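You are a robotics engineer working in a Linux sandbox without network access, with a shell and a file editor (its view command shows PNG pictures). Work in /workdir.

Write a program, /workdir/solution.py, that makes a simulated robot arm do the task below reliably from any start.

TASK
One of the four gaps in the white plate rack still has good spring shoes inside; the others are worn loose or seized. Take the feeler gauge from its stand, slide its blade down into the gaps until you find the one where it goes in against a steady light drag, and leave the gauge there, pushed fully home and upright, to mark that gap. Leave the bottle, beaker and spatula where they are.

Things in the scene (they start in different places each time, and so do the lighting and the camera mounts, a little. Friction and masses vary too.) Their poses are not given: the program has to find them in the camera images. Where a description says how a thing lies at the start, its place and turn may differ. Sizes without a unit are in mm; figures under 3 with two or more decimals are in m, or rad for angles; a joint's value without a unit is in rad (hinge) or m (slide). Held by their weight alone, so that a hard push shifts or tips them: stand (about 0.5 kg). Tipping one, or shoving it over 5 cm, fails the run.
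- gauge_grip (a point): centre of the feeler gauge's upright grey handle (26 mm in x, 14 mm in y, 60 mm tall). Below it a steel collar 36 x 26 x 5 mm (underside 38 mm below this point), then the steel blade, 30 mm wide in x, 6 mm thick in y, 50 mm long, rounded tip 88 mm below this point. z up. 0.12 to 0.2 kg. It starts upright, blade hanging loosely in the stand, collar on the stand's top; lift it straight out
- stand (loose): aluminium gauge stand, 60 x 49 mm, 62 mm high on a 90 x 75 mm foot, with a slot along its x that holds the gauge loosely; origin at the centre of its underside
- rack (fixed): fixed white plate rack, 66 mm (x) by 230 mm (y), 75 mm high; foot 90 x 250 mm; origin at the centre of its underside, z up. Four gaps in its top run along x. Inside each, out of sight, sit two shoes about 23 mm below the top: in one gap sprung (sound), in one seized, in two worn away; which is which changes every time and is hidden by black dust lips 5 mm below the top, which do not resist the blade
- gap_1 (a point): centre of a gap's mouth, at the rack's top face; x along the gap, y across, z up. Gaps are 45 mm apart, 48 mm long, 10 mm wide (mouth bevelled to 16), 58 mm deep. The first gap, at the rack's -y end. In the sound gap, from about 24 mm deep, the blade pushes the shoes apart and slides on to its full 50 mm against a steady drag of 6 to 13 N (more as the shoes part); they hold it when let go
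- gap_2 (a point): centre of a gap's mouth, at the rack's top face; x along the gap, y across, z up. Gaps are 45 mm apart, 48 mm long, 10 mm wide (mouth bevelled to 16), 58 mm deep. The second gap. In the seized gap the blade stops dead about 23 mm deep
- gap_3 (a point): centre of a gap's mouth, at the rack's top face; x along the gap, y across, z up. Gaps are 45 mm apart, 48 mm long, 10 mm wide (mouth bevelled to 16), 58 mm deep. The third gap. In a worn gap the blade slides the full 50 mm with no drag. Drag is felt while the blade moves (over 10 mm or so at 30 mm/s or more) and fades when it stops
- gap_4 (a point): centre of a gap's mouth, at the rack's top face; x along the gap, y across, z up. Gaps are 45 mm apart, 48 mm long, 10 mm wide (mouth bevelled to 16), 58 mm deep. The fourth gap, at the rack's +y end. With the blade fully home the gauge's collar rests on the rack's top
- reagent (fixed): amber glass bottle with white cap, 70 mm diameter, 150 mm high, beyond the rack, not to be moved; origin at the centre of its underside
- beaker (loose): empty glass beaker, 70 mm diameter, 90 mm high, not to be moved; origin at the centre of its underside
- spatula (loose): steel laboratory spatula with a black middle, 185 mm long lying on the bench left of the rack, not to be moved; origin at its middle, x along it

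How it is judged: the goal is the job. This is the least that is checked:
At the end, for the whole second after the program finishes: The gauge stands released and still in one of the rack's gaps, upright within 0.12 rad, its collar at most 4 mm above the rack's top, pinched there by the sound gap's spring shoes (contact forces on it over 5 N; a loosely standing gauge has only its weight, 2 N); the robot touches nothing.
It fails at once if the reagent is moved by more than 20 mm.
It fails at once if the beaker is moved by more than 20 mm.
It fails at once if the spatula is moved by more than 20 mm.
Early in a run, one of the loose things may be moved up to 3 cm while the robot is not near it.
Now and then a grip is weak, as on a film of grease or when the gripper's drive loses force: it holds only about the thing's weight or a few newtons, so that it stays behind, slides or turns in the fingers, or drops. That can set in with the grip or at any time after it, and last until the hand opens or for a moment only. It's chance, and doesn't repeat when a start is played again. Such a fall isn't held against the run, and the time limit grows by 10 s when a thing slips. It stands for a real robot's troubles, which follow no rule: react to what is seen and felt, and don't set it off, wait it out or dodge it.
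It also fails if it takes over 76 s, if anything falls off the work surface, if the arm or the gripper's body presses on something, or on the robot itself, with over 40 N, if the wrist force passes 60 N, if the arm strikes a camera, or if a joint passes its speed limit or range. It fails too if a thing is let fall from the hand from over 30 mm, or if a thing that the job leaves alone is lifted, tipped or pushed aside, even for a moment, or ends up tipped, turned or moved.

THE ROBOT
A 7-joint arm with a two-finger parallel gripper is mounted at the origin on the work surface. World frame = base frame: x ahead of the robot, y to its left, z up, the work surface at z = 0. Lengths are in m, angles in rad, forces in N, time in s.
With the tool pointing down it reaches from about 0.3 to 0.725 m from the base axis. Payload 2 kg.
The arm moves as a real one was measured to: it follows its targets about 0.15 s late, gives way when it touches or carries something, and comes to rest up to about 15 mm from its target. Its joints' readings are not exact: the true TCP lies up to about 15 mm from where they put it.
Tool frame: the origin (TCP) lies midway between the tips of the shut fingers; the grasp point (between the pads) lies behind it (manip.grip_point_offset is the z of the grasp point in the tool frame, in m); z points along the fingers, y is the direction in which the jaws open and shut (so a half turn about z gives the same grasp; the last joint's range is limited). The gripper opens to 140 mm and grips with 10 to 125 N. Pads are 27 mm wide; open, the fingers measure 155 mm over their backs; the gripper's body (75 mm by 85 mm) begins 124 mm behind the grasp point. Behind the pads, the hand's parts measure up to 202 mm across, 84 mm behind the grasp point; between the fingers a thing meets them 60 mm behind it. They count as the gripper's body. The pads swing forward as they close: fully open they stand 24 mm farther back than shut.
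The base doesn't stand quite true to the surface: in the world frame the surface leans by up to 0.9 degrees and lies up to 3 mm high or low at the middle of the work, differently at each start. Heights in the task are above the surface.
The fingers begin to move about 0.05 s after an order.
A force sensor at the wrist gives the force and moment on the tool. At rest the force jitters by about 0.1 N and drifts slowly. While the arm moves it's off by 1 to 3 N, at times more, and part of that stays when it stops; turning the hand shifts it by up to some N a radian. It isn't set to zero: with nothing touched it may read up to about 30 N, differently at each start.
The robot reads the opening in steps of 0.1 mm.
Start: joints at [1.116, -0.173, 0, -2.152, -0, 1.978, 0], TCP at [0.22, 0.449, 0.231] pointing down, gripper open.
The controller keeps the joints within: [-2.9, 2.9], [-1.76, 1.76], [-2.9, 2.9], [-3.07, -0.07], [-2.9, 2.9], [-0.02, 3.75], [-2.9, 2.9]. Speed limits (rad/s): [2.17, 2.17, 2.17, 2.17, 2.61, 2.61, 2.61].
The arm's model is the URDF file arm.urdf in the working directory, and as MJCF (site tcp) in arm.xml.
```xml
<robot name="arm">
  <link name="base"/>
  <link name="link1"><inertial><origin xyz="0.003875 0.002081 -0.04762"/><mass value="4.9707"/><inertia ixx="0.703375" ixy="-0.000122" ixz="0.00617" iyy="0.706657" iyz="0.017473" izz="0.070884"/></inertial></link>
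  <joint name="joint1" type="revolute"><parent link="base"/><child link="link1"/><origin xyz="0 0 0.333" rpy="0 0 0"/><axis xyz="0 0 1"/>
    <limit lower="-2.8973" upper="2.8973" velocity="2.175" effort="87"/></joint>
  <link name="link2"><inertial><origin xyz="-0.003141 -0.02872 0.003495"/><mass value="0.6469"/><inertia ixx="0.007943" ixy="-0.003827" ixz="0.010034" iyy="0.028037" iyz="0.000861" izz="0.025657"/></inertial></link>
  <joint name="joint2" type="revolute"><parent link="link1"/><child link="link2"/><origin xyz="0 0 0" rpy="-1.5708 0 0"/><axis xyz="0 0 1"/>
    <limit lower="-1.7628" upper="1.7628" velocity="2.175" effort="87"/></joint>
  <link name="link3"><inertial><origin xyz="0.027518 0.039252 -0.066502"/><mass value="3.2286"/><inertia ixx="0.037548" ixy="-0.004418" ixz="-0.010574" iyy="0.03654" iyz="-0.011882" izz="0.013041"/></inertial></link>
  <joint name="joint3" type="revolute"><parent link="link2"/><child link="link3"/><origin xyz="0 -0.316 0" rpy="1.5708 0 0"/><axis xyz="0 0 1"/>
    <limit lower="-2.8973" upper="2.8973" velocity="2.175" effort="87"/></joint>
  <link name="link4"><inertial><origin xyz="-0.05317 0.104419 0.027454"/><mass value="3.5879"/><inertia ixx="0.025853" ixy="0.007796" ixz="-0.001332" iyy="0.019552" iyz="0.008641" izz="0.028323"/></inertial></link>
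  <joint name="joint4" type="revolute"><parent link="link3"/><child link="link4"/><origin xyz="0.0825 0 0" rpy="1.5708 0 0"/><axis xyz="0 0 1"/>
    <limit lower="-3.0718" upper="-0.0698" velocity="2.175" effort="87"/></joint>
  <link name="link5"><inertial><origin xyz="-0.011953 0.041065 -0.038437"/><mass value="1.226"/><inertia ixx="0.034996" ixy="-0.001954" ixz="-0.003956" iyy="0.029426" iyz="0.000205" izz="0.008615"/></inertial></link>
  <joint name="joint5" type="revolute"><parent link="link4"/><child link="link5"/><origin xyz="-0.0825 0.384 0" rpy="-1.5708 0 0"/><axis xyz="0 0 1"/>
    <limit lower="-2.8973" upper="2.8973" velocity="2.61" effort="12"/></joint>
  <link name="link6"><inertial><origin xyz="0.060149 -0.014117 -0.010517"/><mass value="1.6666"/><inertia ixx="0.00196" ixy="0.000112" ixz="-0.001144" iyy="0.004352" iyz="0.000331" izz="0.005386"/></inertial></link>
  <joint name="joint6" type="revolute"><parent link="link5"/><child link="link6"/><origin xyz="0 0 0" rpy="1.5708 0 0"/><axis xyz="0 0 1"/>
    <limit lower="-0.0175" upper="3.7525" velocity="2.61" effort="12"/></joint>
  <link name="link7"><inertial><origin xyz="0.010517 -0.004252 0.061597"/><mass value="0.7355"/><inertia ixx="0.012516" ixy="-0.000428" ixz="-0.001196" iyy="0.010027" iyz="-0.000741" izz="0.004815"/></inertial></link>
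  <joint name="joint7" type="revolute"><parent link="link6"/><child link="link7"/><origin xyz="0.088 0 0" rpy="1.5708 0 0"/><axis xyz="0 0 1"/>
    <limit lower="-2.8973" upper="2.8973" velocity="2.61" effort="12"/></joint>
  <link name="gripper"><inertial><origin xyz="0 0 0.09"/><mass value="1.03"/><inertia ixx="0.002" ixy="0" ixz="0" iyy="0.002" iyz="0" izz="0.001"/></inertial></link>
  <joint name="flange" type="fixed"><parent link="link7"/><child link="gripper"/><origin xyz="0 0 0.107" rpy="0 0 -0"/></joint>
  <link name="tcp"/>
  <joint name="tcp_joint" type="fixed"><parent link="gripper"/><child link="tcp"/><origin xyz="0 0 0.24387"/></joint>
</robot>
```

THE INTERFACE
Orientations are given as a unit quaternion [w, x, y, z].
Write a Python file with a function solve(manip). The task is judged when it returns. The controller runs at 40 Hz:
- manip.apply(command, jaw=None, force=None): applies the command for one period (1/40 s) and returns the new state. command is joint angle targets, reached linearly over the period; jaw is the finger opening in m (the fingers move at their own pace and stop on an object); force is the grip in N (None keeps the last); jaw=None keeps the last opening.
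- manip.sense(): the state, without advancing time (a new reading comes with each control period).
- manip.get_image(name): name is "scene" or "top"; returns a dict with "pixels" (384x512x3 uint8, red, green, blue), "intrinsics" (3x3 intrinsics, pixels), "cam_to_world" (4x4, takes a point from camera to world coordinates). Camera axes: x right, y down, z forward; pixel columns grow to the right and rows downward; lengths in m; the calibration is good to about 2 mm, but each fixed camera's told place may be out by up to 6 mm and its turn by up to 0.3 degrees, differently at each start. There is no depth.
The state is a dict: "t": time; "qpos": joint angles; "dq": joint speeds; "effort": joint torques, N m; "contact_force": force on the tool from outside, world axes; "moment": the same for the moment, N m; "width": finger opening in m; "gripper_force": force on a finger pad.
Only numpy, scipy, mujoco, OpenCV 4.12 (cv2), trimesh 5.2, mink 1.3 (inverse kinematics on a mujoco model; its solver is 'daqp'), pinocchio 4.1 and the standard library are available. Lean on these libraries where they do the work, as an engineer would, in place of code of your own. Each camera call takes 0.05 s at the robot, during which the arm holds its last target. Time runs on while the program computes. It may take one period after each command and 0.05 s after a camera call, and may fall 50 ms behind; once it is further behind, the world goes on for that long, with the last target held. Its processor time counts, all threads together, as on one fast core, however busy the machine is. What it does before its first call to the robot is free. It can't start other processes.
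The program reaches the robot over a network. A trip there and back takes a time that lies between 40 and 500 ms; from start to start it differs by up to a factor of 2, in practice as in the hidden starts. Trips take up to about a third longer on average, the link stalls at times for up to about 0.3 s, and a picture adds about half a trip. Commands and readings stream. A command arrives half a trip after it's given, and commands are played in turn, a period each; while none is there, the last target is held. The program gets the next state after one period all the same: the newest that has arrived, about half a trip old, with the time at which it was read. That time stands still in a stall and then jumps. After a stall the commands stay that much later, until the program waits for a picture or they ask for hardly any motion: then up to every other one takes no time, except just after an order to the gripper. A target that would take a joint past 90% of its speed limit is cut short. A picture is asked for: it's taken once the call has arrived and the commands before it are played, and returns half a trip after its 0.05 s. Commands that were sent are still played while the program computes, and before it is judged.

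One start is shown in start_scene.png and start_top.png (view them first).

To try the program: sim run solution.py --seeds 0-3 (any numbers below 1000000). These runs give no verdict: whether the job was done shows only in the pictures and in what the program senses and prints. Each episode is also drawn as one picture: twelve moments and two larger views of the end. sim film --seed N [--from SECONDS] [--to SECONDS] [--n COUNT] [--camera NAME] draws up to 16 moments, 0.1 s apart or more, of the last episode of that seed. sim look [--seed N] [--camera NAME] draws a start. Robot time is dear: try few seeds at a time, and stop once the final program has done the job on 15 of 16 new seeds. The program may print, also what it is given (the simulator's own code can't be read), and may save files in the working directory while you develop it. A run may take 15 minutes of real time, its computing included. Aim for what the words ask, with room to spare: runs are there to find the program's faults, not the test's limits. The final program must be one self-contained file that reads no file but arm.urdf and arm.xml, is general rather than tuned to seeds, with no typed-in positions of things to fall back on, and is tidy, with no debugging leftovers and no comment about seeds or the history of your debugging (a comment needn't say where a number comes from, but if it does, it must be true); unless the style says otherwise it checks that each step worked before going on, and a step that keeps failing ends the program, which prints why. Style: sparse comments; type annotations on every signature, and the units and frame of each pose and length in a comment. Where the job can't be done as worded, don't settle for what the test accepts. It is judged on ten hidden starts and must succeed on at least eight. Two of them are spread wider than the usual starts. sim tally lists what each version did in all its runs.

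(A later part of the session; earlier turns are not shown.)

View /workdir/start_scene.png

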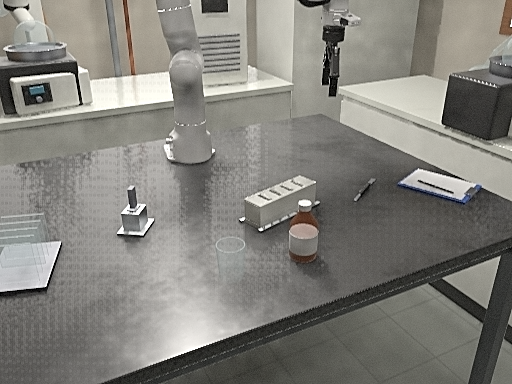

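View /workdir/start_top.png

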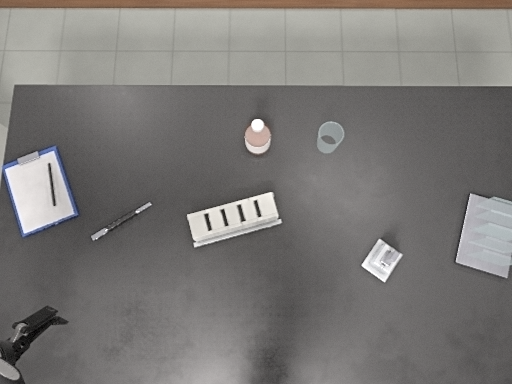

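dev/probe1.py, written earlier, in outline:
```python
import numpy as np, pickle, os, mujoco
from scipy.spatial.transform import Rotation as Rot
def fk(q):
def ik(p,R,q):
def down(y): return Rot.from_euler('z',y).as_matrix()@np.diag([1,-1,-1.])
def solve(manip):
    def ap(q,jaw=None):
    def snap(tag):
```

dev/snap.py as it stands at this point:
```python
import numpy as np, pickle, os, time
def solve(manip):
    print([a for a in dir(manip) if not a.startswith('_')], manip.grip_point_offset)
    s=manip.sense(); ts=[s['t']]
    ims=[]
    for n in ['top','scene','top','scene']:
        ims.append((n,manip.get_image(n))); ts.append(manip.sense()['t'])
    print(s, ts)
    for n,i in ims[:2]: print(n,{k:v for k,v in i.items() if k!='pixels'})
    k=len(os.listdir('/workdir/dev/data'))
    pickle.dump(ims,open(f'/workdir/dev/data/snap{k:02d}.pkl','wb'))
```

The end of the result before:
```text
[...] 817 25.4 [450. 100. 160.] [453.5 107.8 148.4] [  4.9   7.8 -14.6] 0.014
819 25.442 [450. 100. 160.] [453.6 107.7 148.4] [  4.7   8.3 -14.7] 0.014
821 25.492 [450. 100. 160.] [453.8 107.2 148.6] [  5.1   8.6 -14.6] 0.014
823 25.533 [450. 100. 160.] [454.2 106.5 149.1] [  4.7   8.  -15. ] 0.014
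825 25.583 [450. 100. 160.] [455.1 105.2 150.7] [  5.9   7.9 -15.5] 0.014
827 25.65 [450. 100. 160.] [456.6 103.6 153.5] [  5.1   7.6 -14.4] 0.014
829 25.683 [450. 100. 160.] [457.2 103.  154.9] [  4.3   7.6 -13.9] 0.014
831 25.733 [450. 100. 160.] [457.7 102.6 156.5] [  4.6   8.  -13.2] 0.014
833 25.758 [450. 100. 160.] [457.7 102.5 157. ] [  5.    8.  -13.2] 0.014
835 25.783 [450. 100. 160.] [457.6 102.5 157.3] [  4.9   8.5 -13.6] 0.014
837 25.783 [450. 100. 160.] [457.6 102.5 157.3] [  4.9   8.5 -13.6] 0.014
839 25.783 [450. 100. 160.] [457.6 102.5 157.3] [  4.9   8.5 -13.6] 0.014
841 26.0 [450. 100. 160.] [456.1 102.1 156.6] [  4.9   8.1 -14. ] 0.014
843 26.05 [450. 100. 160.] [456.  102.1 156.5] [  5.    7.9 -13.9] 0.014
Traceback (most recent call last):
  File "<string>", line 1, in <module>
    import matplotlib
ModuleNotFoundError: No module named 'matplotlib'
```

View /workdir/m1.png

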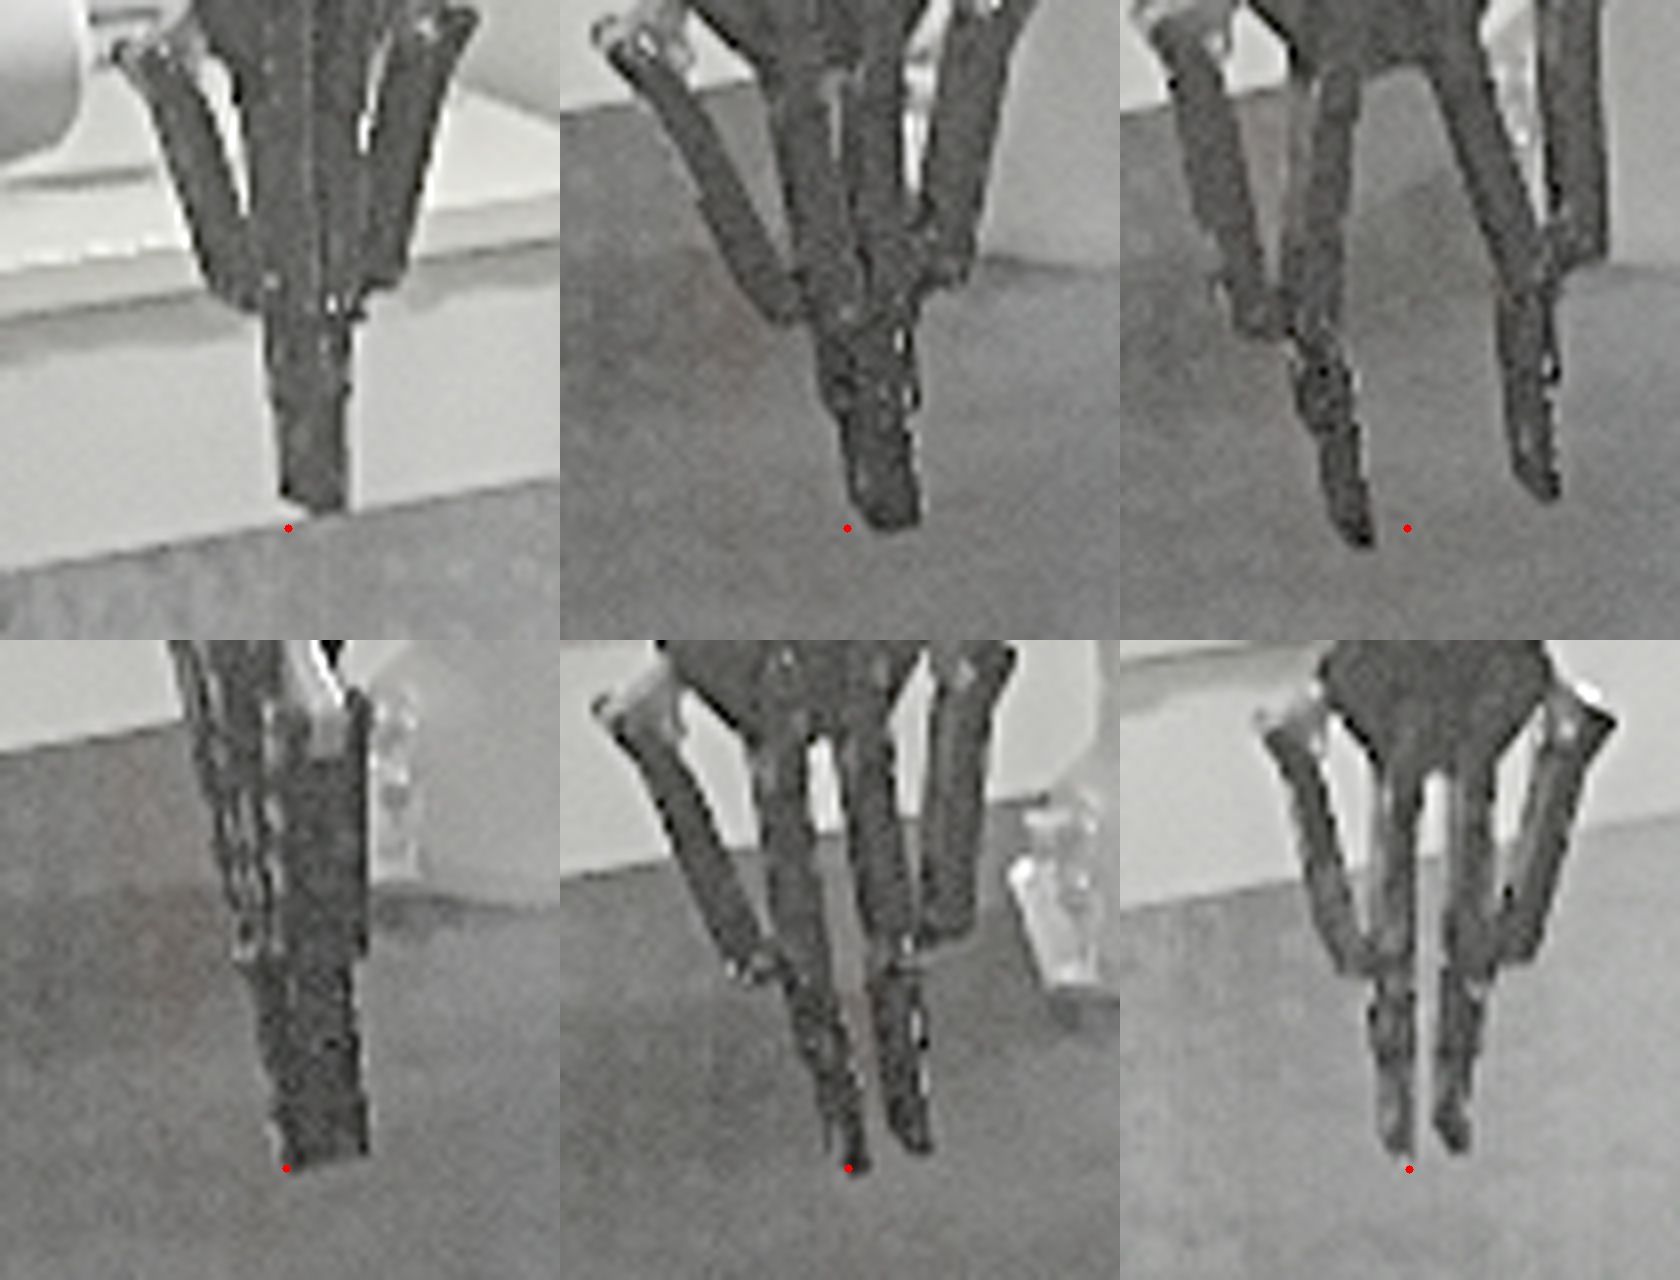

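```bash
cd /workdir; cat > dev/id.py <<'E'
import pickle,numpy as np,sys,mujoco
sys.path.insert(0,'dev'); from probe1 import fk,M,D
np.set_printoptions(precision=2,suppress=True,linewidth=180)
log,ims=pickle.load(open('dev/probe1.pkl','rb'))
rows=[];E=[];T=[];Js=[]
for i in range(30,len(log)):
    if np.abs(log[i][0]-log[i-26][0]).max()<1e-9 and (i+1==len(log) or np.abs(log[i+1][0]-log[i][0]).max()>0):
        q,s=log[i]; D.qpos[:]=s['qpos']; D.qvel[:]=0; mujoco.mj_forward(M,D)
        tau=np.mean([log[k][1]['effort'] for k in range(i-5,i+1)],0)-D.qfrc_bias
        J=np.zeros((6,7)); mujoco.mj_jacSite(M,D,J[:3],J[3:],0)
        e=q-s['qpos']; print((e*1e3),tau)
        # flange jac
        Jf=np.zeros((6,7)); mujoco.mj_jac(M,D,Jf[:3],Jf[3:],D.xpos[M.body('gripper').id],M.body('gripper').id)
        K=np.diag([40,30,50,25,35,25,10.])+Jf.T@np.diag([750,750,750,15,15,15.])@Jf
        K2=np.diag([40,30,50,25,35,25,10.])+J.T@np.diag([750,750,750,15,15,15.])@J
        print('     droid',K@e,K2@e)
for i in range(10,100,4):
    q,s=log[i]; D.qpos[:]=s['qpos']; D.qvel[:]=s['dq']; mujoco.mj_forward(M,D); print(i,s['dq'],s['effort']-D.qfrc_bias)
E
python dev/id.py
```

```text
[-14.57 -14.17  14.51  -4.82  -0.   -19.49  21.9 ] [-0.9  -1.97  0.32 -0.03  0.08 -0.92  0.49]
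     droid [-0.76 -1.87  0.61  0.05  0.06 -0.91  0.56] [-1.14 -0.77  0.23 -1.65 -0.11 -2.54  0.56]
[-10.03   5.54  10.04  15.73  -0.02  -8.71 -15.02] [-0.75 -1.18  0.32  1.78 -0.04  0.19 -0.45]
     droid [-0.46 -1.18  0.46  1.84 -0.07  0.2  -0.37] [-0.09 -1.67  0.81  2.41 -0.01  0.75 -0.37]
[ -9.15   5.53  10.03  15.73  -0.02  -8.66 -17.08] [-0.41 -1.19  0.61  1.78 -0.05  0.2  -0.5 ]
     droid [-0.11 -1.18  0.75  1.85 -0.06  0.21 -0.43] [ 0.26 -1.68  1.13  2.42  0.09  0.76 -0.43]
[ -8.92 -19.23  10.02 -21.97  -0.    27.04  23.29] [-0.71 -2.22  0.17 -0.02  0.21  0.9   0.49]
     droid [-0.46 -2.28  0.4   0.08  0.2   0.91  0.57] [-0.42 -2.31  0.44  1.51  0.3   1.77  0.57]
[ 18.08 -16.58 -14.96 -17.32  -0.01  24.4   24.35] [ 0.67 -1.8  -0.87 -0.12  0.24  0.84  0.5 ]
     droid [ 0.89 -1.71 -0.58  0.04  0.25  0.85  0.56] [ 1.12 -1.87 -0.43  1.62  0.59  1.83  0.56]
[ 18.07 -10.25 -14.95 -12.01  -0.    22.56  24.35] [ 0.67 -1.25 -0.86  0.04  0.25  0.82  0.49]
     droid [ 0.89 -1.15 -0.58  0.19  0.25  0.85  0.56] [ 1.13 -1.53 -0.42  1.83  0.59  1.94  0.56]
[ 18.08  -3.76 -14.96  -7.7    0.    22.13  24.33] [ 0.67 -0.56 -0.87  0.04  0.25  0.82  0.49]
     droid [ 0.89 -0.46 -0.58  0.18  0.25  0.85  0.56] [ 1.14 -1.06 -0.41  1.88  0.6   2.04  0.56]
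[ 16.18  -0.43 -14.57  -4.17   0.    20.39  23.13] [ 0.35 -0.36 -1.07  0.24  0.23  0.82  0.5 ]
     droid [ 0.57 -0.26 -0.8   0.4   0.24  0.86  0.55] [ 0.82 -0.98 -0.61  2.13  0.47  2.12  0.55]
[ 15.97   2.99 -14.44  -0.56  -0.02  18.53  23.28] [ 0.33 -0.14 -1.08  0.46  0.24  0.83  0.5 ]
     droid [ 0.55 -0.04 -0.81  0.61  0.24  0.85  0.55] [ 0.8  -0.89 -0.61  2.37  0.47  2.19  0.55]
[ 13.44  10.27 -12.51  12.47  -0.01   7.69  20.71] [ 0.18 -0.24 -1.05  1.76  0.22  0.79  0.44]
     droid [ 0.39 -0.15 -0.78  1.91  0.21  0.82  0.5 ] [ 0.61 -1.34 -0.6   3.7   0.38  2.33  0.5 ]
[ 10.95   9.56 -10.72  12.7    0.02   6.36  18.22] [-0.01 -0.42 -1.03  1.78  0.17  0.79  0.38]
     droid [ 0.2  -0.27 -0.78  1.97  0.18  0.79  0.45] [ 0.38 -1.42 -0.61  3.7   0.29  2.25  0.45]
[ -0.78 -15.97  -0.97  -4.94  -0.01 -18.95   2.2 ] [-0.56 -1.71 -0.62 -0.21  0.02 -0.8   0.01]
     droid [-0.38 -1.81 -0.4   0.1   0.01 -0.71  0.08] [-0.36 -0.75 -0.35 -1.43 -0.1  -2.01  0.08]
10 [ 0.  0.  0.  0.  0. -0. -0.] [-0.09 -0.86 -0.14  0.25 -0.    0.07 -0.08]
14 [-0.    0.01  0.    0.   -0.   -0.    0.  ] [-0.15 -0.45 -0.18 -0.08  0.04 -0.03 -0.08]
18 [-0.    0.01  0.   -0.    0.   -0.    0.  ] [-0.68 -0.61 -0.65  0.04 -0.03 -0.01 -0.04]
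22 [-0.09  0.   -0.   -0.   -0.    0.   -0.  ] [-2.93 -1.09 -2.78  0.24 -0.24 -0.07  0.02]
26 [-0.25 -0.   -0.02  0.    0.   -0.   -0.  ] [-3.32 -1.87 -3.26  0.53 -0.43 -0.14 -0.15]
30 [-0.38 -0.01 -0.04 -0.    0.    0.   -0.  ] [-3.1  -2.78 -3.06  0.92 -0.53 -0.26 -0.35]
34 [-0.56 -0.03 -0.05 -0.    0.    0.   -0.  ] [-2.68 -3.55 -2.56  1.16 -0.63 -0.54 -0.57]
38 [-0.67 -0.06 -0.05 -0.    0.   -0.   -0.04] [-2.38 -3.54 -2.34  0.88 -0.68 -0.92 -0.58]
42 [-0.87 -0.12 -0.04  0.    0.   -0.11 -0.06] [-1.77 -3.14 -1.76  0.4  -0.71 -1.06 -0.58]
46 [-0.93 -0.13 -0.04 -0.    0.   -0.13 -0.06] [-1.43 -2.94 -1.45  0.16 -0.69 -1.03 -0.59]
50 [-1.01 -0.14 -0.03 -0.01  0.   -0.14 -0.05] [-0.81 -2.62 -0.87 -0.22 -0.67 -1.02 -0.62]
54 [-1.04 -0.16 -0.02 -0.03 -0.   -0.13 -0.03] [-0.09 -2.44 -0.18 -0.21 -0.63 -1.04 -0.59]
58 [-0.97 -0.16 -0.01 -0.05  0.01 -0.12 -0.  ] [ 0.7  -2.35  0.75 -0.19 -0.46 -1.02 -0.54]
62 [-0.94 -0.17 -0.   -0.06  0.   -0.11 -0.  ] [-0.01 -2.32  0.17 -0.11 -0.51 -1.02 -0.47]
66 [-0.88 -0.16  0.   -0.05  0.   -0.1   0.  ] [ 0.42 -2.06  0.64 -0.18 -0.4  -0.99 -0.39]
70 [-0.79 -0.14  0.   -0.05  0.   -0.09 -0.  ] [ 1.05 -1.88  1.4  -0.21 -0.3  -1.01 -0.38]
74 [-0.6  -0.12  0.   -0.05 -0.   -0.07 -0.  ] [ 1.41 -1.74  2.14 -0.23 -0.11 -1.01 -0.21]
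78 [-0.49 -0.1   0.01 -0.04 -0.   -0.05 -0.  ] [ 1.32 -1.68  2.33 -0.23 -0.05 -0.99 -0.07]
82 [-0.32 -0.07  0.02 -0.04 -0.   -0.03 -0.  ] [ 1.13 -1.62  2.42 -0.2   0.06 -1.01  0.13]
86 [-0.18 -0.04  0.04 -0.03 -0.   -0.01  0.  ] [ 0.71 -1.66  1.96 -0.15  0.16 -0.98  0.32]
90 [-0.07 -0.01  0.04 -0.01 -0.    0.   -0.  ] [ 0.05 -1.78  1.27 -0.09  0.19 -0.97  0.5 ]
94 [-0.   -0.    0.03 -0.01  0.   -0.    0.02] [-0.63 -1.97  0.62 -0.07  0.15 -0.94  0.52]
98 [ 0.   -0.    0.02 -0.   -0.    0.    0.02] [-0.91 -1.97  0.25  0.01  0.11 -0.94  0.49]
```

```bash
cd /workdir; cat > dev/snap.py <<'E'
import pickle, os
def solve(manip):
    ims=[(n,manip.get_image(n)) for n in ['top','scene']]
    k=len(os.listdir('/workdir/dev/data'))
    pickle.dump(ims,open(f'/workdir/dev/data/snap{k:02d}.pkl','wb'))
E
sim run dev/snap.py --seeds 2-13 | grep ran; ls dev/data
cat > dev/vis.py <<'E'
from __future__ import annotations

from dataclasses import dataclass, replace
from itertools import product
from typing import Any, Callable

import cv2
import mink
import mujoco
import numpy as np
from scipy.optimize import least_squares
from scipy.spatial.transform import Rotation

Array = np.ndarray
cv2.setNumThreads(1)

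# Lengths in m. A pose is a 4x4 matrix from a thing's own frame to the world frame.
RACK_TOP = 0.075
GAP_Y = 0.045 * (np.arange(4) - 1.5)  # rack frame
STAND_TOP = 0.062


class Failure(Exception):
    """A step that could not be done."""


def pose(xyz: Any = (0, 0, 0), rotvec: Any = (0, 0, 0)) -> Array:
    """Transform from a translation (m) and a rotation vector (rad), both in the parent frame."""
    out = np.eye(4)
    out[:3, :3] = cv2.Rodrigues(np.asarray(rotvec, float))[0]
    out[:3, 3] = xyz
    return out


def transform(frame: Array, points: Array) -> Array:
    """Points (m) given in a frame, expressed in its parent."""
    return points @ frame[:3, :3].T + frame[:3, 3]


@dataclass
class Box:
    """Part of a shape: corners in m in the shape's frame."""
    low: tuple[float, float, float]
    high: tuple[float, float, float]
    dark: bool = False  # darker than its surroundings; only its outline is used
    drawn: bool = True  # if not, it only hides other parts


def block(size_x: float, size_y: float, z0: float, z1: float, y: float = 0.0, **kind: bool) -> Box:
    """Box centred on x = 0 and the given y; all in m, shape frame."""
    return Box((-size_x / 2, y - size_y / 2, z0), (size_x / 2, y + size_y / 2, z1), **kind)


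RACK = [block(0.066, 0.230, 0.008, RACK_TOP)] + [
    block(0.048, 0.011, RACK_TOP, RACK_TOP + 1e-4, y, dark=True) for y in GAP_Y]
STAND = [block(0.090, 0.075, 0.0, 0.006), block(0.060, 0.049, 0.006, STAND_TOP),
         block(0.026, 0.014, STAND_TOP + 0.008, STAND_TOP + 0.068)]


class View:
    """One picture with its calibration and brightness gradients."""

    def __init__(self, name: str, shot: dict[str, Any]) -> None:
        self.name = name
        self.intrinsics = np.asarray(shot["intrinsics"], float)
        self.camera = np.asarray(shot["cam_to_world"], float)
        self.grey = cv2.cvtColor(shot["pixels"], cv2.COLOR_RGB2GRAY).astype(np.float32)
        level = np.log(cv2.GaussianBlur(self.grey, (0, 0), 0.6) + 40)
        self.gradient = np.dstack([cv2.Sobel(level, -1, 1, 0, scale=1 / 8), cv2.Sobel(level, -1, 0, 1, scale=1 / 8)])

    def project(self, points: Array, camera: Array | None = None) -> Array:
        """Pixels of world points (m)."""
        camera = self.camera if camera is None else camera
        rays = (points - camera[:3, 3]) @ camera[:3, :3] @ self.intrinsics.T
        return rays[..., :2] / rays[..., 2:]

    def on_plane(self, pixel: Array, z: float) -> Array:
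        """World point (m) at height z that is seen at a pixel."""
        ray = self.camera[:3, :3] @ np.linalg.solve(self.intrinsics, [*pixel, 1.0])
        return self.camera[:3, 3] + ray * (z - self.camera[2, 3]) / ray[2]


STROKE = 4  # edge samples whose gradients are averaged


def visible_edges(shape: list[Box], frame: Array, view: View) -> tuple[Array, Array, Array]:
    """Strokes along the edges of a shape at a world pose: pixels, outward normals, darkness flags."""
    eye = transform(np.linalg.inv(frame), view.camera[:3, 3])
    scale = view.intrinsics[0, 0] / np.linalg.norm(eye)
    points, along, inner, dark = [], [], [], []
    for box in shape:
        if not box.drawn:
            continue
        bounds = np.array([box.low, box.high])
        facing = np.array([eye < bounds[0], eye > bounds[1]])
        for axis, i, j in product(range(3), (0, 1), (0, 1)):
            a, b = (axis + 1) % 3, (axis + 2) % 3
            faces = int(facing[i, a]) + int(facing[j, b])
            length = bounds[1, axis] - bounds[0, axis]
            seen = length * scale * np.sqrt(1 - eye[axis] ** 2 / (eye @ eye))
            if faces == 0 or (box.dark and faces == 2) or seen < 2:
                continue
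            count = max(1, round(seen / 5))
            line = np.empty((count * STROKE, 3))
            line[:, axis] = bounds[0, axis] + length * (np.arange(len(line)) + 1) / (len(line) + 1)
            line[:, a], line[:, b] = bounds[i, a], bounds[j, b]
            points.append(line)
            along += [np.eye(3)[axis]] * count
            inner += [bounds.mean(0)] * count
            dark += [box.dark] * count
    points = np.concatenate(points)
    hidden = np.zeros(len(points), bool)
    with np.errstate(divide="ignore", invalid="ignore"):
        for box in shape:
            hits = (np.array([np.add(box.low, 2e-4), np.add(box.high, -2e-4)])[:, None] - points) / (eye - points)
            hidden |= (np.maximum(hits.min(0).max(1), 0) < hits.max(0).min(1)) & (box.high[2] - box.low[2] > 4e-4)
    keep = ~hidden.reshape(-1, STROKE).any(1)
    pixels = view.project(transform(frame, points)).reshape(-1, STROKE, 2)
    tangent = pixels[:, -1] - pixels[:, 0]
    normals = tangent[:, ::-1] * [1, -1] / np.linalg.norm(tangent, axis=1, keepdims=True)
    outward = pixels.mean(1) - view.project(transform(frame, np.array(inner)))
    normals *= np.where((normals * outward).sum(1) < 0, -1, 1)[:, None]
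    return pixels[keep], normals[keep], np.array(dark)[keep]


def edge_scores(edges: tuple[Array, Array, Array], view: View, shifts: Array) -> Array:
    """How well the strokes lie on image edges (0 to 1) for each pixel shift."""
    pixels, normals, dark = edges
    where = (pixels.reshape(1, -1, 2) + shifts[:, None]).astype(np.float32)
    gradient = cv2.remap(view.gradient, where, None, cv2.INTER_CUBIC).reshape(len(shifts), -1, STROKE, 2).mean(2)
    across = (gradient * normals).sum(2)
    strength = np.where(dark, np.maximum(across, 0), np.abs(across))
    return (strength / (strength + 0.08)).mean(1)


def square(radius: float, step: float) -> Array:
    ticks = np.arange(-radius, radius + step / 2, step)
    return np.stack(np.meshgrid(ticks, ticks), -1).reshape(-1, 2)


def match(shape: list[Box], frame: Array, view: View, radius: float) -> tuple[float, Array]:
    """Best score and pixel shift, within a radius (pixels), of a shape expected at a world pose."""
    edges = visible_edges(shape, frame, view)
    best, score = np.zeros(2), 0.0
    for span, step in ((radius, 1.0), (0.8, 0.4), (0.3, 0.1)):
        shifts = best + square(span, step)
        scores = edge_scores(edges, view, shifts)
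        best, score = shifts[scores.argmax()], float(scores.max())
    return score, best


CELL = 0.004  # m per pixel of a plan view


def sweep(view: View, z: float, rate: Callable[[Array], Array], peaks: int) -> list[tuple[float, Array]]:
    """Rated world poses on the bench, best first, from plan views of the plane at height z (m) at every turn."""
    half = 150
    to_image = view.intrinsics @ np.linalg.inv(view.camera)[:3]
    smooth = cv2.GaussianBlur(view.grey, (0, 0), 0.6)
    cells = np.array([[CELL, 0, -half * CELL], [0, CELL, -half * CELL], [0, 0, z], [0, 0, 1]])
    found = []
    for yaw in np.arange(-np.pi / 2, np.pi / 2, np.pi / 24):
        frame = pose((0.5, 0, 0), (0, 0, yaw))
        plan = cv2.warpPerspective(smooth, to_image @ frame @ cells, (2 * half, 2 * half),
                                   flags=cv2.INTER_LINEAR | cv2.WARP_INVERSE_MAP, borderMode=cv2.BORDER_REPLICATE)
        rating = rate(plan)
        rows, cols = np.nonzero((rating == cv2.dilate(rating, np.ones((9, 9)))) & (rating > 0.3 * rating.max()))
        spots = transform(frame, np.c_[cols - half, rows - half, 0 * cols] * CELL)
        reach = np.hypot(spots[:, 0], spots[:, 1])
        values = np.where((reach > 0.28) & (reach < 0.8) & (spots[:, 0] > 0.15), rating[rows, cols], -1)
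        found += [(float(values[k]), pose(spots[k], (0, 0, yaw))) for k in np.argsort(-values)[:peaks]]
    return sorted(found, key=lambda item: -item[0])


def rate_rack(plan: Array) -> Array:
    template = np.full((57, 17), 1.0, np.float32)
    rows = (np.arange(57) - 28) * CELL
    template[np.abs(rows[:, None] - GAP_Y).min(1) < 0.0055, 2:-2] = 0
    padded = cv2.copyMakeBorder(plan, 28, 28, 8, 8, cv2.BORDER_REPLICATE)
    return cv2.matchTemplate(padded, template - template.mean(), cv2.TM_CCORR)


def rate_stand(plan: Array) -> Array:
    level = np.log(plan + 40)
    rating = np.zeros_like(plan)
    for axis, reach, run in ((1, 11, (1, 15)), (0, 9, (19, 1))):
        slope = np.abs(cv2.Sobel(level, -1, axis, 1 - axis, scale=1 / 8))
        side = cv2.blur(slope / (slope + 0.08), run)
        rating += np.roll(side, reach, axis) + np.roll(side, -reach, axis)
    return rating


def refine(shape: list[Box], frame: Array, top: View, z: float, turns: Array) -> tuple[float, Array]:
    """Score and world pose after trying turns (rad) and shifting the plane at height z (m) in the top view."""
    tries = [(*match(shape, turned, top, 3), turned) for turned in (frame @ pose(rotvec=(0, 0, t)) for t in turns)]
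    score, shift, best = max(tries, key=lambda item: item[0])
    best[:2, 3] = top.on_plane(top.project(best[:3, 3] + [0, 0, z]) + shift, z)[:2]
    return score, best


def find_rack(top: View) -> tuple[float, Array]:
    frame = sweep(top, RACK_TOP, rate_rack, 1)[0][1]
    for span in (0.09, 0.02):
        score, frame = refine(RACK, frame, top, RACK_TOP, np.linspace(-span, span, 9))
    return score, frame


def find_stand(top: View, scene: View, rack: Array) -> tuple[float, Array]:
    tries = []
    spots = [f for _, f in sweep(top, 0.005, rate_stand, 4)
             if np.any(np.abs(transform(np.linalg.inv(rack), f[:3, 3])[:2]) > (0.07, 0.15))]
    for frame in spots[:20]:
        score, frame = refine(STAND, frame, top, 0.03, np.zeros(1))
        tries.append((score + match(STAND, frame, scene, 5)[0], frame))
    tries.sort(key=lambda item: -item[0])
    global DBG; DBG=tries
    frame = tries[0][1]
    for span in (0.12, 0.04):
        score, frame = refine(STAND, frame, top, 0.03, np.linspace(-span, span, 7))
    return score, frame
E
cat > dev/t1.py <<'E'
import sys,pickle,glob,time; sys.path.insert(0,'dev')
import vis; from vis import *
def draw(shot,view,shape,frame,shift,r=36,s=4):
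    px,n,d=visible_edges(shape,frame,view); px=px.reshape(-1,2)+shift
    x,y=px.mean(0).astype(int); im=cv2.copyMakeBorder(shot['pixels'],r,r,r,r,0)[y:y+2*r,x:x+2*r]
    im=cv2.resize(im,None,fx=s,fy=s,interpolation=cv2.INTER_CUBIC)
    for p in px: cv2.circle(im,tuple(np.round((p-[x-r,y-r]+.5)*s-.5).astype(int)),0 if s<6 else 1,(255,0,0),-1)
    return cv2.resize(im,(288,288))[...,::-1] if im.shape[0]!=288 and s<6 else im[...,::-1]
if __name__=='__main__':
  rows=[]
  for f in sorted(glob.glob('dev/data/*.pkl')):
    ims=dict(pickle.load(open(f,'rb'))); t=time.process_time()
    top,scene=View('top',ims['top']),View('scene',ims['scene'])
    sr,rack=find_rack(top); t1=time.process_time(); ss,stand=find_stand(top,scene,rack); t2=time.process_time()
    a=match(RACK,rack,scene,7); b=match(STAND,stand,scene,7)
    yaw=lambda F: round(np.arctan2(F[1,0],F[0,0]),2)
    alt=[round(s,2) for s,F in vis.DBG if np.linalg.norm(F[:3,3]-stand[:3,3])>.02 or abs(yaw(F)-yaw(stand))>.4][:1]
    print(f[-6:-4],'rack %.2f %.2f'%(sr,a[0]),rack[:2,3].round(3),yaw(rack),a[1].round(1),'stand %.2f %.2f'%(ss,b[0]),stand[:2,3].round(3),yaw(stand),b[1].round(1),round(vis.DBG[0][0],2),alt,'%.2f %.2f'%(t1-t,t2-t1))
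    rows.append(np.vstack([draw(ims['top'],top,RACK,rack,0,54,4),draw(ims['scene'],scene,RACK,rack,a[1],54,4),draw(ims['top'],top,STAND,stand,0),draw(ims['scene'],scene,STAND,stand,b[1])]))
  cv2.imwrite('m1.png',np.hstack(rows[:7])); cv2.imwrite('m2.png',np.hstack(rows[7:14]))
E
python dev/t1.py
```

View /workdir/m1.png

View /workdir/m2.png

```text
seed 2: ran (2.18 s)
seed 3: ran (1.91 s)
seed 4: ran (2.04 s)
seed 5: ran (2.28 s)
seed 6: ran (2.04 s)
seed 7: ran (2.15 s)
seed 8: ran (2.34 s)
seed 9: ran (2.28 s)
seed 10: ran (1.86 s)
seed 11: ran (1.91 s)
seed 12: ran (1.91 s)
seed 13: ran (1.91 s)
snap00.pkl
snap01.pkl
snap02.pkl
snap03.pkl
snap04.pkl
snap05.pkl
snap06.pkl
snap07.pkl
snap08.pkl
snap09.pkl
snap10.pkl
snap11.pkl
snap12.pkl
snap13.pkl
00 rack 0.72 0.66 [0.624 0.176] 0.31 [-1.8  2.6] stand 0.58 0.69 [ 0.498 -0.152] 0.04 [-2.3  2.4] 1.25 [0.97] 0.13 0.24
01 rack 0.66 0.65 [0.47  0.109] -0.34 [-1.3 -5.2] stand 0.55 0.61 [ 0.618 -0.313] -0.08 [-0.7 -4. ] 1.12 [0.89] 0.13 0.22
02 rack 0.72 0.63 [0.484 0.015] 0.06 [0.5 2.3] stand 0.59 0.62 [ 0.568 -0.373] 0.32 [1.  2.1] 1.18 [0.89] 0.13 0.23
03 rack 0.66 0.70 [0.684 0.031] -0.3 [ 0.1 -2.6] stand 0.52 0.70 [ 0.436 -0.357] 0.17 [-0.4 -3. ] 1.2 [0.93] 0.12 0.20
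04 rack 0.68 0.67 [0.684 0.002] -0.16 [-1.1  0.3] stand 0.56 0.64 [ 0.543 -0.355] -0.09 [-1.9  3.1] 1.21 [0.83] 0.10 0.20
05 rack 0.69 0.68 [0.522 0.128] -0.27 [-0.7 -1.2] stand 0.59 0.57 [ 0.515 -0.23 ] 0.18 [-0.6  1. ] 1.13 [0.91] 0.12 0.22
06 rack 0.67 0.59 [0.563 0.203] -0.2 [ 1.4 -2. ] stand 0.58 0.60 [ 0.57  -0.394] -0.01 [1.4 0.2] 1.17 [0.82] 0.12 0.17
07 rack 0.69 0.63 [ 0.618 -0.022] 0.19 [-2.2 -1.4] stand 0.58 0.54 [ 0.521 -0.293] 0.35 [-1.4 -1.3] 1.1 [0.89] 0.11 0.20
08 rack 0.64 0.67 [0.62  0.021] -0.08 [-0.1 -0.7] stand 0.60 0.78 [ 0.557 -0.369] -0.21 [ 0.7 -0.2] 1.35 [0.85] 0.11 0.22
09 rack 0.63 0.61 [0.523 0.072] 0.2 [0.9 2.9] stand 0.57 0.63 [ 0.486 -0.222] -0.38 [2.2 2.5] 1.19 [0.92] 0.11 0.23
10 rack 0.64 0.68 [ 0.629 -0.075] -0.25 [ 2.2 -0.3] stand 0.55 0.70 [ 0.462 -0.206] -0.26 [2.6 0.1] 1.26 [0.79] 0.12 0.22
11 rack 0.66 0.69 [0.424 0.177] -0.33 [-0.8  1.6] stand 0.59 0.77 [ 0.546 -0.299] -0.33 [-1.8  1.7] 1.35 [0.98] 0.13 0.22
12 rack 0.68 0.66 [0.604 0.216] -0.17 [-2.1  0.3] stand 0.52 0.60 [ 0.587 -0.194] 0.84 [-1.7  0.3] 1.11 [0.86] 0.11 0.21
13 rack 0.68 0.63 [0.54  0.222] -0.21 [-0.6  3.4] stand 0.59 0.57 [ 0.574 -0.175] 0.58 [-1.   3.1] 1.14 [0.9] 0.11 0.19
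```

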